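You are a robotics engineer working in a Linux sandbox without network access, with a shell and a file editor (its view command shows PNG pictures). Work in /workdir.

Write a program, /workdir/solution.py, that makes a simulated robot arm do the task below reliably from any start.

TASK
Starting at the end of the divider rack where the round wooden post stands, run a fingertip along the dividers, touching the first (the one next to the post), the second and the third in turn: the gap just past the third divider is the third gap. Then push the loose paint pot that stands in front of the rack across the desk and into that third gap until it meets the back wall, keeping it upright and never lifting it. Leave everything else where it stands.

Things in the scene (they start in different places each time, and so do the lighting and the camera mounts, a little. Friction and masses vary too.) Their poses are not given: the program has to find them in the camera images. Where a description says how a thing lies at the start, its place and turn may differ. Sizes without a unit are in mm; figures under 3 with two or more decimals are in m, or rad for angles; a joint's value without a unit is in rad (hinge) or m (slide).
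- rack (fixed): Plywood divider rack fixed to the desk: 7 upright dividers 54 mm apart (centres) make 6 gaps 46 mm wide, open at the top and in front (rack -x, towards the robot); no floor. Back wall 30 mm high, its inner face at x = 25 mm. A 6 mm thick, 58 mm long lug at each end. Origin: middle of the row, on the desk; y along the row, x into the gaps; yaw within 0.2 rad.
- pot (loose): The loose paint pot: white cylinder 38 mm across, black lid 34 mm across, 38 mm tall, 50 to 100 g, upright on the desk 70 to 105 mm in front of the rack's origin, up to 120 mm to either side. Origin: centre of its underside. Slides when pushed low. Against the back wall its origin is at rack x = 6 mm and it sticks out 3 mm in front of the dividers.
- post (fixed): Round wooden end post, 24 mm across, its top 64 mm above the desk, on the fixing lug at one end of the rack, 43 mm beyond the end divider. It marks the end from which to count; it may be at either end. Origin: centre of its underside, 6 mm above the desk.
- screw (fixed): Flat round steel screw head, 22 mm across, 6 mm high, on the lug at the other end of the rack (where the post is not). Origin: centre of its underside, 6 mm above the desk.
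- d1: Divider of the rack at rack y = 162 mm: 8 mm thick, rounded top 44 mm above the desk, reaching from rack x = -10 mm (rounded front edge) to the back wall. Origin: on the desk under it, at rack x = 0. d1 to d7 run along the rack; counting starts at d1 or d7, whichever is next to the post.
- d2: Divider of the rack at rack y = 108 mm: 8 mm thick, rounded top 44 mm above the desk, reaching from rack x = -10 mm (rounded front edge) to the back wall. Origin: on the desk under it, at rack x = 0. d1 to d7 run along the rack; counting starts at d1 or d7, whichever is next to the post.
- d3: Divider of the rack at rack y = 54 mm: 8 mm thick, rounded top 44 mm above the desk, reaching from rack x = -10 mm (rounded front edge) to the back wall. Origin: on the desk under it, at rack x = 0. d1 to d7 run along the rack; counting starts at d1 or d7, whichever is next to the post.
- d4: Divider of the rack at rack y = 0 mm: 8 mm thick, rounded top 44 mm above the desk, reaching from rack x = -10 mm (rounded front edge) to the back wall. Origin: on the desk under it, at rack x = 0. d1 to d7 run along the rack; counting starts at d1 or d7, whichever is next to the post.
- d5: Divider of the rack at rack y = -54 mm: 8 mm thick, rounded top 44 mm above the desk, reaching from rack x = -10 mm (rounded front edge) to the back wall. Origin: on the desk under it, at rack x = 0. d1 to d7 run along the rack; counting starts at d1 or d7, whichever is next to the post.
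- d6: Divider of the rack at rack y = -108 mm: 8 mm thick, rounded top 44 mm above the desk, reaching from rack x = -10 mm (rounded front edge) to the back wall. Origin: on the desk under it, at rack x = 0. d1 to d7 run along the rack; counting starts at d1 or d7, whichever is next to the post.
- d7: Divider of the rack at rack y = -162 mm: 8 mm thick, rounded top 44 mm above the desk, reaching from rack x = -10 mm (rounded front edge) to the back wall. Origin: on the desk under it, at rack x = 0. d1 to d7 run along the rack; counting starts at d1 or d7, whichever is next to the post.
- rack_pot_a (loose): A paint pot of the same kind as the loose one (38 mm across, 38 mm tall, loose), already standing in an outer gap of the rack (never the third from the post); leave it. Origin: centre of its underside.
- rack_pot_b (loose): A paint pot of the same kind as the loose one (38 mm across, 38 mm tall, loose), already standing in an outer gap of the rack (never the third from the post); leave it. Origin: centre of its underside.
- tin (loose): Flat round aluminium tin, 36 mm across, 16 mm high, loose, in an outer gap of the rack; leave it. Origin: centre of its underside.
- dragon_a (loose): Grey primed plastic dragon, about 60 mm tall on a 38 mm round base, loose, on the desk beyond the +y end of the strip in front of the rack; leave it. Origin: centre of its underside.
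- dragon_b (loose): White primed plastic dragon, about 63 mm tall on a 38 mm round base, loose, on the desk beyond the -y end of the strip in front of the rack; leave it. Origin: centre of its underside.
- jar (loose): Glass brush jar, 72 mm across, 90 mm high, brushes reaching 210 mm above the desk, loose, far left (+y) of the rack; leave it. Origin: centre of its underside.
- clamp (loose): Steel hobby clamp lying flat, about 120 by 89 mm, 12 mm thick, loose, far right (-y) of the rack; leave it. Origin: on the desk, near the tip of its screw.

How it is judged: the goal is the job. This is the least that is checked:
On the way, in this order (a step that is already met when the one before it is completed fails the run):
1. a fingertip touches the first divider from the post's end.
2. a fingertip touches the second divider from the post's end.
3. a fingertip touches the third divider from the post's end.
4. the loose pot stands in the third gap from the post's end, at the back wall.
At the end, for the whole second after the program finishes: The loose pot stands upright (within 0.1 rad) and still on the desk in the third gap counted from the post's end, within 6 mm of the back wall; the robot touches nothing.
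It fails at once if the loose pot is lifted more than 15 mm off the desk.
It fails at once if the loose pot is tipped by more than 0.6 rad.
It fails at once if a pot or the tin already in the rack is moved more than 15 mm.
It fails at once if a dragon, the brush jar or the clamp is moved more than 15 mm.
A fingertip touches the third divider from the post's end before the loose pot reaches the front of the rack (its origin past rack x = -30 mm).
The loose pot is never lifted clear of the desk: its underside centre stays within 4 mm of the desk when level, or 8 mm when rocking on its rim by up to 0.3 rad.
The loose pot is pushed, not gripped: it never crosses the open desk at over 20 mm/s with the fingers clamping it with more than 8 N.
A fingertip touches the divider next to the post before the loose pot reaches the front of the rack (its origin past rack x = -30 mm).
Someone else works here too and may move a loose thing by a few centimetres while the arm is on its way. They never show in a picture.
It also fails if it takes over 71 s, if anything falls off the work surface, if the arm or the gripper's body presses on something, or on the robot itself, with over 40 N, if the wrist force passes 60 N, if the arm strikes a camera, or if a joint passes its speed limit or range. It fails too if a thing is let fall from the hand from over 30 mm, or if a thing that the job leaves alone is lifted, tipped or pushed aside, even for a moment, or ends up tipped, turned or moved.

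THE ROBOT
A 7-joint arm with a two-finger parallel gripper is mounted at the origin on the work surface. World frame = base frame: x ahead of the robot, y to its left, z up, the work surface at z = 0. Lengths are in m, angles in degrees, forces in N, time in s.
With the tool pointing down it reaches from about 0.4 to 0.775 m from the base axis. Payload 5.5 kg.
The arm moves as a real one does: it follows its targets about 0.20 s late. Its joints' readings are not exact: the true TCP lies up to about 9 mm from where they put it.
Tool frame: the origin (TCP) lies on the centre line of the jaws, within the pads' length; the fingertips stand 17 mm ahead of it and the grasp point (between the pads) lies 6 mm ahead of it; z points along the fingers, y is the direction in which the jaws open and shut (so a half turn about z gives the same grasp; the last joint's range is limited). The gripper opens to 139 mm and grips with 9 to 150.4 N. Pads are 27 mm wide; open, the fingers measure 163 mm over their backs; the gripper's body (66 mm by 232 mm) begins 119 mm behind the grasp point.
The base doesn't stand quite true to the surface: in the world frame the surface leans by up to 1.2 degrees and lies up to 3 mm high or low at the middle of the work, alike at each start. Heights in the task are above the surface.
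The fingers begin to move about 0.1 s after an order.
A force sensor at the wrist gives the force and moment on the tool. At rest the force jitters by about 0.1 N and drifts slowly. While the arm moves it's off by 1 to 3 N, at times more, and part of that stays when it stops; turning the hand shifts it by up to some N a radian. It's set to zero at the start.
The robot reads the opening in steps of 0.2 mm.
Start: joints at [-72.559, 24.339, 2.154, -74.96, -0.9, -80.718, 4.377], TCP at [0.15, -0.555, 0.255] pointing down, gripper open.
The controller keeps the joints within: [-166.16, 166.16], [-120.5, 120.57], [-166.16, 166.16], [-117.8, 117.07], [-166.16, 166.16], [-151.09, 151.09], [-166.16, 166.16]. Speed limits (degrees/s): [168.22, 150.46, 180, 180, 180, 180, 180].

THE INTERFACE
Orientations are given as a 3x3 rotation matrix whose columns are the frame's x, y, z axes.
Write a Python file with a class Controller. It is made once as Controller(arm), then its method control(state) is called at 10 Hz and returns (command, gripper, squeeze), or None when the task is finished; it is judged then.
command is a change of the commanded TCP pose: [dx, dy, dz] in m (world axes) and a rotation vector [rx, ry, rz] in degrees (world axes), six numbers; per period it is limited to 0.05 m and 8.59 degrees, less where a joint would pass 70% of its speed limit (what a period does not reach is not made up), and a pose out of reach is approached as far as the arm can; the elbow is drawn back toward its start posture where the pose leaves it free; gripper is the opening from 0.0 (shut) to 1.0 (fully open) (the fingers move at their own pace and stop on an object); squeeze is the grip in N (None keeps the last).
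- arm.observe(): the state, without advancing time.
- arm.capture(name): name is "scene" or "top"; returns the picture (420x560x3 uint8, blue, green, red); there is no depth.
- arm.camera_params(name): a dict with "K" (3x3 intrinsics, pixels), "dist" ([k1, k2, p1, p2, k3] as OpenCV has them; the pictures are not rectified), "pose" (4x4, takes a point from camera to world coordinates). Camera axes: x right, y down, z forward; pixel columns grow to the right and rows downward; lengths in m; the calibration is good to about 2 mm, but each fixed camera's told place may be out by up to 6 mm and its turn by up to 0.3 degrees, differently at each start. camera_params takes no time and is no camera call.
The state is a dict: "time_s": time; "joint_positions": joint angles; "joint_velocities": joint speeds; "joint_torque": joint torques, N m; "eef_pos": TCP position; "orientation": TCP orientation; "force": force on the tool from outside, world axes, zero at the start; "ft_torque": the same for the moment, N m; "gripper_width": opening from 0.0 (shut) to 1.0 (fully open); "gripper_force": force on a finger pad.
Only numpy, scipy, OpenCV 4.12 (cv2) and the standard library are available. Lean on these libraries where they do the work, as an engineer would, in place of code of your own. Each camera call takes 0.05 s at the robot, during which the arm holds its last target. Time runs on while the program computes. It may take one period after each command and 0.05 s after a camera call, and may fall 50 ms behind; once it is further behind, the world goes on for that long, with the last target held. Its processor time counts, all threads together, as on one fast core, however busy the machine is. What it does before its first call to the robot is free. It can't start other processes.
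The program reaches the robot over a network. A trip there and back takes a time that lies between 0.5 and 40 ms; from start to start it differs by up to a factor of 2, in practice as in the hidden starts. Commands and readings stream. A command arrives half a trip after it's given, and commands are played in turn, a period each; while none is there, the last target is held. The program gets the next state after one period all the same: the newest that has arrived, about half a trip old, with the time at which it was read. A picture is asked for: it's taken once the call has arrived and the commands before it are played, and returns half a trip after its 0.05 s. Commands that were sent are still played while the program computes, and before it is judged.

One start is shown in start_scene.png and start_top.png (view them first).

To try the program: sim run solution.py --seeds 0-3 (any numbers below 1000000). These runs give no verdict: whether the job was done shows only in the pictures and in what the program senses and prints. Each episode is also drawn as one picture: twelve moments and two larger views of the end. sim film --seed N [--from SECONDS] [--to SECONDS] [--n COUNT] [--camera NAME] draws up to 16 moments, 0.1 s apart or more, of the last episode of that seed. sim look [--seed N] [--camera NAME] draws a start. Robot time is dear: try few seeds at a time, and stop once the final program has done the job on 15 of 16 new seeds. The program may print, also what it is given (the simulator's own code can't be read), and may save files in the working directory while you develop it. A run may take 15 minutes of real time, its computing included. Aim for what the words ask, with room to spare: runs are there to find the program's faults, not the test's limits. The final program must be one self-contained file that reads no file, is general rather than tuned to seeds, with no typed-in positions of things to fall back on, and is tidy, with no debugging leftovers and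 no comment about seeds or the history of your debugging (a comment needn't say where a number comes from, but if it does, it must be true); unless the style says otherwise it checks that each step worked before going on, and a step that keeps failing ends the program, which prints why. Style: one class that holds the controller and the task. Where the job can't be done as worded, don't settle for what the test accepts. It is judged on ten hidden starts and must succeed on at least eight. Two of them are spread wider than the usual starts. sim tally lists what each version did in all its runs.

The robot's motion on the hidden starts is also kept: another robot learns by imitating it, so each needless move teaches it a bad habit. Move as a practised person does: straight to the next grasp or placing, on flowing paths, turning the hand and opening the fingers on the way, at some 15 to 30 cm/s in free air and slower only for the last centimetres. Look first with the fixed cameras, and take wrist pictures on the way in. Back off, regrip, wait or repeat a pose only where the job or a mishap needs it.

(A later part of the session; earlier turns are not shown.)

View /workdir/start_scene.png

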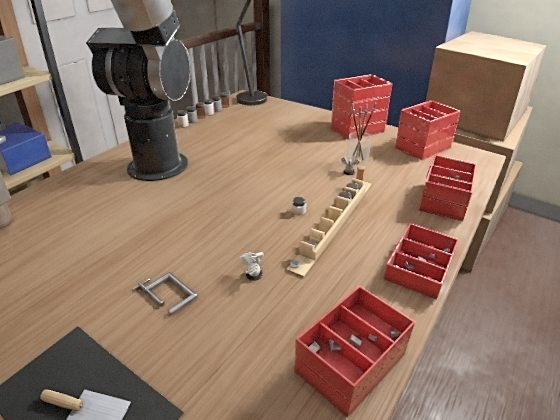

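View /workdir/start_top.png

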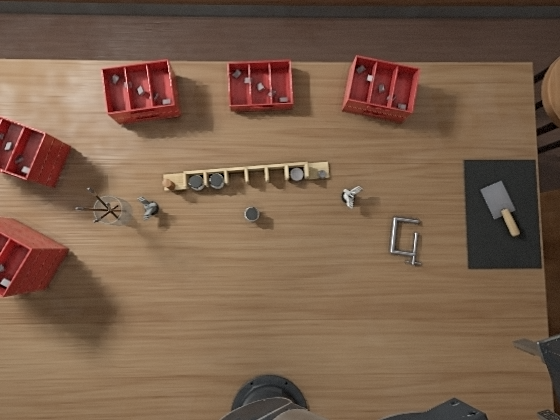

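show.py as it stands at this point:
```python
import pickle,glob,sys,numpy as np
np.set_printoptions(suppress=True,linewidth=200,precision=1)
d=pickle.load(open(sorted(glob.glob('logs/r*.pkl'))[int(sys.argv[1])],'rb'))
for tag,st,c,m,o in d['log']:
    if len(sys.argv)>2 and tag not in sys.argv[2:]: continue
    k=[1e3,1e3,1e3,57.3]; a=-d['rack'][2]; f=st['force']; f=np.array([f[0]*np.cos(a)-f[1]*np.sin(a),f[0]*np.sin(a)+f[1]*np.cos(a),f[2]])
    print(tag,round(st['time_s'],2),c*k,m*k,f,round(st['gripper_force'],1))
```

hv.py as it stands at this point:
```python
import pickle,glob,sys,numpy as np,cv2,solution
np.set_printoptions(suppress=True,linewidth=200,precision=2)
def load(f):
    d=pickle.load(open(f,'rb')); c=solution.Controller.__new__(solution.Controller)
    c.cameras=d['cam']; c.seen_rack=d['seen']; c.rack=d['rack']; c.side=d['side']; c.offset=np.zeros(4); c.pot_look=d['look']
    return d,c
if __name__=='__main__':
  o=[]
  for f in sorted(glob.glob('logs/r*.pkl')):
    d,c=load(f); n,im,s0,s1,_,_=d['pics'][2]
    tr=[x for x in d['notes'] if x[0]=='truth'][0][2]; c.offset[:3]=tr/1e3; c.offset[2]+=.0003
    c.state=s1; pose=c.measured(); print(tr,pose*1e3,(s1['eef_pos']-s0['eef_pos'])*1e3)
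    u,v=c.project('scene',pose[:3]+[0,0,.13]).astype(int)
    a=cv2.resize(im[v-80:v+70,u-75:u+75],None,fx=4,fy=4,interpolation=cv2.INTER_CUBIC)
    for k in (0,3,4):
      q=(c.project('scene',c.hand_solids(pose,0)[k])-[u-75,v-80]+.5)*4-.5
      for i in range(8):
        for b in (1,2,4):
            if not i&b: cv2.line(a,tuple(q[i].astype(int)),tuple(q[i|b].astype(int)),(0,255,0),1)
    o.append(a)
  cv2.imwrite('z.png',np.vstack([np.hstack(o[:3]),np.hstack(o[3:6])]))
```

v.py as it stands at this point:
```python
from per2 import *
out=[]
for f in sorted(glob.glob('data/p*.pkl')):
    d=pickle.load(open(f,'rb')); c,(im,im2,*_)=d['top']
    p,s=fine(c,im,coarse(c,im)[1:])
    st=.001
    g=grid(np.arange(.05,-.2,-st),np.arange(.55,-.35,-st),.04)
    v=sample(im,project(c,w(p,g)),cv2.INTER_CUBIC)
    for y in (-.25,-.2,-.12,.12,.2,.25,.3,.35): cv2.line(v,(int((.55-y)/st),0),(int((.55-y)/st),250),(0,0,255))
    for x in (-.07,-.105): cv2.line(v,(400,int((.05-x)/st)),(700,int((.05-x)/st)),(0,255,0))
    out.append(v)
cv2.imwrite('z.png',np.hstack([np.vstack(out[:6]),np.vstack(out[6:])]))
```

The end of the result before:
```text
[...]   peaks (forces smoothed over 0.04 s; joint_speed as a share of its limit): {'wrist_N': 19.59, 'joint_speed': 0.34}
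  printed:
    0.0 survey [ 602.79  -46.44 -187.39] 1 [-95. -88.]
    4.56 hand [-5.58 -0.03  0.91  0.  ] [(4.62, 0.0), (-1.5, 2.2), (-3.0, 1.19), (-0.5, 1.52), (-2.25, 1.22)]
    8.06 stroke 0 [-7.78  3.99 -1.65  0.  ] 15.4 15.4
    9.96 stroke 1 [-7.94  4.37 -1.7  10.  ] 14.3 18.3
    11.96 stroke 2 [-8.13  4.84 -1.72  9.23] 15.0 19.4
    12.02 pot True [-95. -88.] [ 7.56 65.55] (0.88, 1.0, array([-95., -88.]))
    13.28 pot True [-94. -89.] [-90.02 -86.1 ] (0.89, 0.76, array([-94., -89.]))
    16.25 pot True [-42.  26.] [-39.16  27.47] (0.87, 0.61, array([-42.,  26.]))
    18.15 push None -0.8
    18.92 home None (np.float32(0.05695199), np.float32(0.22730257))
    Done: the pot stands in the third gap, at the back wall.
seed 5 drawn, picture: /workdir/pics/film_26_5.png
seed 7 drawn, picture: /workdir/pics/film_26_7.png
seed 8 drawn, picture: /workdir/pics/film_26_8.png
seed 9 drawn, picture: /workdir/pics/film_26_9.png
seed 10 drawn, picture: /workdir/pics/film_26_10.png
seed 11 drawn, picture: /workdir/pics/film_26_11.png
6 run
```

```bash
cd /workdir; cat > pk.py <<'E'
import pickle,glob,sys,numpy as np
fs=sorted(glob.glob('logs/r*.pkl'))
for i in range(-int(sys.argv[1]),0):
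    d=pickle.load(open(fs[i],'rb')); p={}
    for tag,st,c,m,o in d['log']: p[tag]=max(p.get(tag,0),round(float(np.linalg.norm(st['force']))))
    print(i,(d['rack']*1e3).round(),p)
E
python3 pk.py 6; for i in 1 2 3 4 5 6; do python3 - $i <<'E'
import pickle,glob,sys,subprocess
i=-int(sys.argv[1]); d=pickle.load(open(sorted(glob.glob('logs/r*.pkl'))[i],'rb'))
if abs(d['rack'][0]-.5635)<.001: subprocess.run(f'python3 show.py {i} d0 d1 d2 | tail -55',shell=True)
if abs(d['rack'][0]-.5902)<.001: subprocess.run(f'python3 show.py {i} d0 d1 d2 | tail -55',shell=True)
E
echo; done
```

```text
-6 [ 507.   30. -110.] {'start': 2, 'd0': 18, 'd1': 16, 'd2': 18, 'behind': 2, 'push': 2, 'back': 10}
-5 [590.  65. 113.] {'start': 2, 'd0': 25, 'd1': 25, 'd2': 35, 'behind': 3, 'push': 2, 'back': 8}
-4 [593. 150. -89.] {'start': 3, 'd0': 18, 'd1': 8, 'd2': 10, 'behind': 2, 'push': 2, 'back': 11}
-3 [564.  28. 110.] {'start': 2, 'd0': 17, 'd1': 50, 'd2': 57, 'behind': 2, 'push': 2, 'back': 9}
-2 [ 541. -102. -144.] {'start': 2, 'd0': 18, 'd1': 11, 'd2': 15, 'behind': 3, 'push': 2, 'back': 8}
-1 [ 603.  -46. -187.] {'start': 3, 'd0': 19, 'd1': 16, 'd2': 20, 'behind': 2, 'push': 2, 'back': 7}


d0 6.27 [  8.  162.   47.5 -90. ] [  7.9 161.7  49.2 -90. ] [ 0.1 -0.2 -0.3] 0.0
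d0 6.37 [  8. 162.  47. -90.] [  7.9 161.7  48.7 -90. ] [ 0.  -0.2 -0.4] 0.0
d0 6.47 [  8.  162.   46.5 -90. ] [  7.9 161.7  48.2 -90. ] [-0.1 -0.2 -0.4] 0.0
d0 6.57 [  6.5 164.   44.2 -90. ] [  6.4 165.7  44.  -90. ] [-2.8  0.4 11. ] 5.6
d0 6.67 [  6.5 162.   43.7 -90. ] [  6.5 165.7  44.  -90. ] [-4.2  0.8 16.7] 8.4
d0 6.77 [  6.5 160.   43.7 -90. ] [  6.4 165.6  44.  -90. ] [-2.8  3.2 10.1] 5.2
d0 6.87 [  6.5 158.   43.7 -90. ] [  6.4 165.6  44.1 -90. ] [-2.5  7.1  8.7] 4.4
d0 6.97 [  6.5 156.   43.8 -90. ] [  6.5 165.3  44.1 -89.9] [-2.   8.3  8.8] 4.4
d0 7.07 [  6.5 154.   43.7 -90. ] [  6.9 162.5  44.2 -89.8] [ 0.   0.5 -0.3] 0.0
d0 7.17 [  6.5 152.   43.6 -90. ] [  7.1 158.8  44.4 -89.9] [ 0.1 -0.6 -0.3] 0.0
d0 7.27 [  6.5 150.   43.6 -90. ] [  6.9 156.4  44.1 -90. ] [-0.3  2.3  2.4] 1.6
d0 7.37 [  6.5 148.   43.6 -90. ] [  7.  155.7  44.  -90. ] [-1.5  8.   9. ] 4.7
d0 7.47 [  6.5 146.   43.7 -90. ] [  7.1 155.2  44.  -90. ] [-2.  11.7 12.3] 6.2
d0 7.57 [  6.5 144.   43.9 -90. ] [  7.2 153.6  44.  -89.9] [-1.3 11.9 12.5] 6.3
d0 7.67 [  6.5 142.   44.  -90. ] [  7.4 151.5  44.  -89.9] [-0.8 11.4 12.4] 6.2
d0 7.77 [  6.5 140.   44.1 -90. ] [  7.4 149.5  43.9 -89.9] [-0.3 12.1 12.6] 6.3
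d0 7.87 [  6.5 138.   44.2 -90. ] [  7.5 147.7  43.9 -89.9] [-0.1 12.  12.1] 6.4
d1 7.97 [  6.4 135.5  45.5 -90. ] [  6.5 145.3  43.6 -90. ] [ 0.1 -0.5 -0.4] 0.0
d1 8.07 [  7.  127.   45.8 -90. ] [  6.  141.3  43.4 -90. ] [ 0.2 -0.3 -0.1] 0.0
d1 8.17 [  7.7 118.5  45.7 -90. ] [  6.4 138.3  43.8 -90. ] [-0.2  0.3 -0.1] 0.0
d1 8.27 [  8.  114.   45.5 -90. ] [  6.7 133.7  44.8 -89.9] [ 0.5  0.1 -0.2] 0.0
d1 8.37 [  8.  112.5  45.1 -90. ] [  7.4 126.3  45.7 -90. ] [-0.2 -0.4 -0.3] 0.0
d1 8.47 [  8.  111.   44.7 -90. ] [  7.7 118.9  45.9 -90.1] [-0.1 -0.8 -0. ] 0.0
d1 8.57 [  8.  109.5  44.3 -90. ] [  7.7 114.4  45.7 -90.1] [-0.2 -0.7 -0.3] 0.0
d1 8.67 [  8.  108.   43.9 -90. ] [  7.5 112.2  45.7 -90.1] [-0.1 -0.1 -0.4] 0.0
d1 8.77 [  8.  106.5  43.5 -90. ] [  7.6 111.   45.5 -90. ] [-0.2  0.2 -0.1] 0.0
d1 8.87 [  8.  105.   43.1 -90. ] [  8.  109.6  45.4 -90. ] [ 0.2 -0.2 -0.4] 0.0
d1 8.97 [  8.  103.5  42.7 -90. ] [  8.1 108.   44.9 -90. ] [-0.1 -0.  -0.6] 0.0
d1 9.07 [  8.  101.5  44.2 -90. ] [  8.1 107.2  44.  -90. ] [-2.4  6.  19. ] 9.7
d1 9.17 [  8.   99.5  43.7 -90. ] [  8.1 107.1  43.9 -90. ] [-4.3 11.1 27.1] 13.5
d1 9.27 [  8.   97.5  43.7 -90. ] [  8.1 107.1  43.9 -89.9] [-5.1 15.9 29.7] 14.9
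d1 9.37 [  8.   95.5  43.7 -90. ] [  8.  107.   43.8 -89.9] [-6.2 21.9 33.4] 16.7
d1 9.47 [  8.   93.5  44.2 -90. ] [  8.  106.9  43.8 -89.9] [-7.5 27.7 37.9] 18.9
d1 9.57 [  8.   91.5  44.7 -90. ] [  8.1 106.8  43.8 -89.8] [-6.8 33.3 36.8] 18.2
d1 9.67 [  8.   89.5  44.9 -90. ] [  8.3 104.3  43.9 -89.8] [-1.  19.3 19.2] 9.7
d1 9.77 [  8.   87.5  44.9 -90. ] [  8.4  96.3  44.2 -89.9] [-0.2 -0.9  0.4] 0.1
d2 9.87 [  8.   84.2  45.5 -90. ] [  8.2  91.6  44.2 -90. ] [-0.  -1.1  0.5] 0.0
d2 9.97 [  8.   77.6  45.6 -90. ] [  8.   89.1  44.2 -90. ] [-0.2  0.2 -0.6] 0.0
d2 10.07 [  8.   70.1  45.4 -90. ] [  7.9  86.6  44.4 -90. ] [-0.5  0.2 -0.2] 0.0
d2 10.17 [  8.   63.4  45.2 -90. ] [  7.9  82.7  45.1 -90. ] [-0.5  0.5  0.2] 0.0
d2 10.27 [  8.   60.   45.1 -90. ] [  8.   76.7  45.5 -90. ] [-0.   0.  -0.2] 0.0
d2 10.37 [  8.   58.5  44.7 -90. ] [  7.9  69.7  45.6 -90. ] [ 0.2 -0.3 -0.4] 0.0
d2 10.47 [  8.   57.   44.3 -90. ] [  7.6  63.7  45.5 -90.1] [-0.3 -0.3 -0.5] 0.0
d2 10.57 [  8.   55.5  43.9 -90. ] [  7.5  60.2  45.4 -90.1] [-0.3 -0.1 -0.2] 0.0
d2 10.67 [  8.   54.   43.5 -90. ] [  7.5  58.4  45.3 -90. ] [-0.2 -0.4 -0.6] 0.0
d2 10.77 [  8.   52.5  43.1 -90. ] [  8.   57.1  45.2 -90. ] [-0.3 -0.4  0.1] 0.0
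d2 10.87 [  8.   51.   42.7 -90. ] [  8.2  55.6  45.1 -90. ] [ 0.2 -0.4  0.4] 0.0
d2 10.97 [  8.   49.5  42.3 -90. ] [  8.2  54.   44.5 -90. ] [-0.1 -0.1  0.1] 0.0
d2 11.07 [  8.   47.5  44.2 -90. ] [  8.1  53.6  44.  -90. ] [-2.4  9.8 26. ] 13.2
d2 11.17 [  8.   45.5  43.7 -90. ] [  8.1  53.5  43.9 -90. ] [-4.5 15.  32.3] 16.1
d2 11.27 [  8.   43.5  43.7 -90. ] [  8.2  53.5  43.9 -90. ] [-8.2 21.2 34.6] 17.3
d2 11.37 [  8.   41.5  43.7 -90. ] [  8.2  53.3  43.9 -90. ] [-7.7 27.5 34.4] 17.1
d2 11.47 [  8.   39.5  44.2 -90. ] [  8.2  53.3  43.9 -89.9] [-8.7 33.4 37.6] 18.5
d2 11.57 [  8.   37.5  44.7 -90. ] [  8.2  53.2  43.9 -89.9] [-10.2  39.5  39.2] 19.7
d2 11.67 [  8.   35.5  44.9 -90. ] [  8.5  49.5  44.  -89.8] [-0.9 15.3 13.8] 7.4


d0 7.56 [  8.  162.   41.5 -90. ] [  8.  161.7  43.3 -90. ] [-0.   0.3  0.2] 0.0
d0 7.66 [  8. 162.  41. -90.] [  8.  161.7  42.8 -90. ] [-0.1  0.5  0.2] 0.0
d0 7.76 [  8.  162.   40.5 -90. ] [  8.  161.7  42.4 -90. ] [0.  0.6 0.4] 0.0
d0 7.86 [  8.8 158.1  44.2 -90. ] [  8.8 159.8  44.  -90. ] [-2.4  0.6  9.9] 4.9
d0 7.96 [  8.8 156.1  43.7 -90. ] [  8.8 159.7  43.9 -90. ] [-4.1  0.9 15.4] 7.7
d0 8.06 [  8.8 154.1  43.7 -90. ] [  8.8 159.7  44.  -90. ] [-2.7  2.8 11.9] 5.9
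d0 8.16 [  8.8 152.1  43.7 -90. ] [  8.8 159.6  43.9 -89.9] [-2.5  4.9 12. ] 5.9
d0 8.26 [  8.8 150.1  43.8 -90. ] [  8.8 159.7  43.9 -89.9] [-4.2  9.1 14.8] 7.4
d0 8.36 [  8.8 148.1  44.1 -90. ] [  8.9 159.5  43.9 -89.8] [-6.  14.2 19.7] 9.8
d0 8.46 [  8.8 146.1  44.3 -90. ] [  8.9 159.3  43.9 -89.8] [-5.3 17.4 17.7] 8.8
d0 8.56 [  8.8 144.1  44.3 -90. ] [  9.4 156.5  43.9 -89.8] [-1.5 10.9 10.4] 5.1
d0 8.66 [  8.8 142.1  44.4 -90. ] [  9.5 153.1  43.9 -89.8] [-0.3  8.5  7.9] 4.0
d0 8.76 [  8.8 140.1  44.4 -90. ] [  9.6 149.9  44.  -89.8] [-0.   6.8  5.9] 3.0
d0 8.86 [  8.8 138.1  44.4 -90. ] [  9.5 147.4  43.9 -89.8] [0.3 5.7 5.3] 2.6
d1 8.96 [  8.4 137.1  45.5 -90. ] [  8.9 146.6  43.9 -89.9] [1.1 0.8 1. ] 0.4
d1 9.06 [  8.3 130.8  45.8 -90. ] [  8.2 142.8  43.7 -89.9] [ 0.2  0.1 -0.1] 0.0
d1 9.16 [  8.2 123.6  45.8 -90. ] [  8.2 139.7  44.2 -90. ] [-0.1  0.1 -0.1] 0.0
d1 9.26 [  8.1 117.2  45.6 -90. ] [  8.2 136.3  45.1 -89.9] [-0.3  1.6 -0.2] 0.0
d1 9.36 [  8.  114.   45.5 -90. ] [  8.3 130.6  45.8 -90. ] [0.2 1.1 0.6] 0.0
d1 9.46 [  8.  112.5  45.1 -90. ] [  8.3 123.8  46.1 -90. ] [-0.5  0.4 -0.5] 0.0
d1 9.56 [  8.  111.   44.7 -90. ] [  8.2 117.9  46.  -90.1] [-0.4  0.1  0. ] 0.0
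d1 9.66 [  8.  109.5  44.3 -90. ] [  8.2 114.3  45.8 -90.1] [-0.3 -0.2  0.3] 0.0
d1 9.76 [  8.  108.   43.9 -90. ] [  8.1 112.5  45.4 -90. ] [0.2 0.3 0.1] 0.0
d1 9.86 [  8.  106.5  43.5 -90. ] [  8.  111.2  45.1 -90. ] [0.1 0.3 0.2] 0.0
d1 9.96 [  8.  105.   43.1 -90. ] [  8.1 109.7  44.8 -90. ] [0.3 0.5 0. ] 0.0
d1 10.06 [  8.  103.5  42.7 -90. ] [  8.1 108.1  44.5 -90. ] [-0.2  0.7  0.1] 0.2
d1 10.16 [  8.  101.5  44.2 -90. ] [  8.2 107.7  44.  -90. ] [-3.1  6.9 11.3] 5.7
d1 10.26 [  8.   99.5  43.7 -90. ] [  8.2 107.7  43.9 -90. ] [-5.3 11.2 21.5] 10.7
d1 10.36 [  8.   97.5  43.7 -90. ] [  8.2 107.6  44.  -89.9] [-4.2 15.3 15.4] 7.6
d1 10.46 [  8.   95.5  43.7 -90. ] [  8.3 105.2  44.  -89.9] [-0.2  6.8  6.2] 3.2
d1 10.56 [  8.   93.5  43.7 -90. ] [  8.3 102.2  44.  -90. ] [-0.4  7.5  7.5] 3.7
d1 10.66 [  8.   91.5  43.8 -90. ] [  8.4  99.9  44.  -90. ] [-0.1  7.2  7.1] 3.3
d1 10.76 [  8.   89.5  43.8 -90. ] [  8.4  97.6  44.  -89.9] [-0.   5.8  5.4] 2.8
d1 10.86 [  8.   87.5  43.8 -90. ] [  8.4  95.2  44.  -90. ] [-0.1  5.2  4.8] 2.5
d1 10.96 [  8.   85.5  43.7 -90. ] [  8.3  92.8  44.  -90. ] [-0.1  1.4  1.3] 0.5
d2 11.06 [  7.8  83.9  45.  -90. ] [  7.4  90.7  43.7 -90. ] [-0.1  0.2 -0.7] 0.0
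d2 11.16 [  7.8  77.3  45.4 -90. ] [  7.4  88.2  43.7 -90. ] [ 0.   0.7 -0.5] 0.0
d2 11.26 [  7.9  69.9  45.4 -90. ] [  7.7  86.1  44.1 -90. ] [ 0.2  0.9 -0.1] 0.0
d2 11.36 [  8.   63.3  45.2 -90. ] [  8.   82.8  44.8 -90. ] [ 0.1  0.1 -0.5] 0.0
d2 11.46 [  8.   60.   45.1 -90. ] [  8.2  77.1  45.4 -90. ] [ 0.2  0.6 -0.2] 0.0
d2 11.56 [  8.   58.5  44.7 -90. ] [  8.   70.1  45.7 -90. ] [0.7 0.2 0.1] 0.0
d2 11.66 [  8.   57.   44.3 -90. ] [  7.7  64.   45.5 -90.1] [ 0.1 -0.5 -0.1] 0.0
d2 11.76 [  8.   55.5  43.9 -90. ] [  7.9  60.3  45.3 -90.1] [0.1 0.1 0.3] 0.0
d2 11.86 [  8.   54.   43.5 -90. ] [  7.9  58.5  45.1 -90. ] [-0.   0.1  0. ] 0.0
d2 11.96 [  8.   52.5  43.1 -90. ] [  8.   57.2  44.8 -90. ] [ 0.2  0.4 -0. ] 0.0
d2 12.06 [  8.   51.   42.7 -90. ] [  8.1  55.7  44.6 -90. ] [ 0.3  0.1 -0.5] 0.0
d2 12.16 [  8.   49.5  42.3 -90. ] [  8.2  54.2  44.4 -90. ] [-0.7  0.7  0.2] 0.0
d2 12.26 [  8.   47.5  44.2 -90. ] [  8.4  52.7  44.  -90. ] [-0.5  2.4  3.1] 1.3
d2 12.36 [  8.   45.5  43.7 -90. ] [  8.4  52.5  43.9 -90. ] [-2.6  9.7 12.9] 6.4
d2 12.46 [  8.   43.5  43.7 -90. ] [  8.4  52.5  43.8 -90. ] [-1.9 16.4 18.3] 9.0
d2 12.56 [  8.   41.5  43.7 -90. ] [  8.4  52.4  43.7 -90. ] [-3.1 22.6 23.9] 11.8
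d2 12.66 [  8.   39.5  44.  -90. ] [  8.4  52.2  43.7 -89.9] [-3.7 24.7 24.7] 12.1
d2 12.76 [  8.   37.5  44.2 -90. ] [  8.6  50.1  43.8 -89.9] [-1.  17.3 17.1] 8.4
d2 12.86 [  8.   35.5  44.2 -90. ] [  8.8  46.4  43.8 -89.9] [0.5 7.  7. ] 3.4
d2 12.96 [  8.   33.5  44.2 -90. ] [  8.7  41.8  43.8 -90. ] [0.5 4.5 4.6] 2.4
```

View /workdir/pics/film_26_10.png

```bash
cd /workdir; cat > v.py <<'E'
from hv import *
rows=[]
for f in sorted(glob.glob('logs/r*.pkl'))[-6:]:
    d,c=load(f); o=[]
    for k,(n,im,s0,s1,off,tag) in enumerate(d['pics'][2:7]):
        c.state=s1; c.offset=off; pose=c.measured()
        u,v=c.project('scene',pose[:3]+[0,0,.12 if k==0 else .04]).astype(int); h=75 if k==0 else 50
        o.append(cv2.resize(cv2.getRectSubPix(im,(2*h,2*h),(float(u),float(v))),(330,330),interpolation=cv2.INTER_CUBIC))
    rows.append(np.hstack(o))
cv2.imwrite('z.png',np.vstack(rows))
E
python3 v.py
```

View /workdir/z.png

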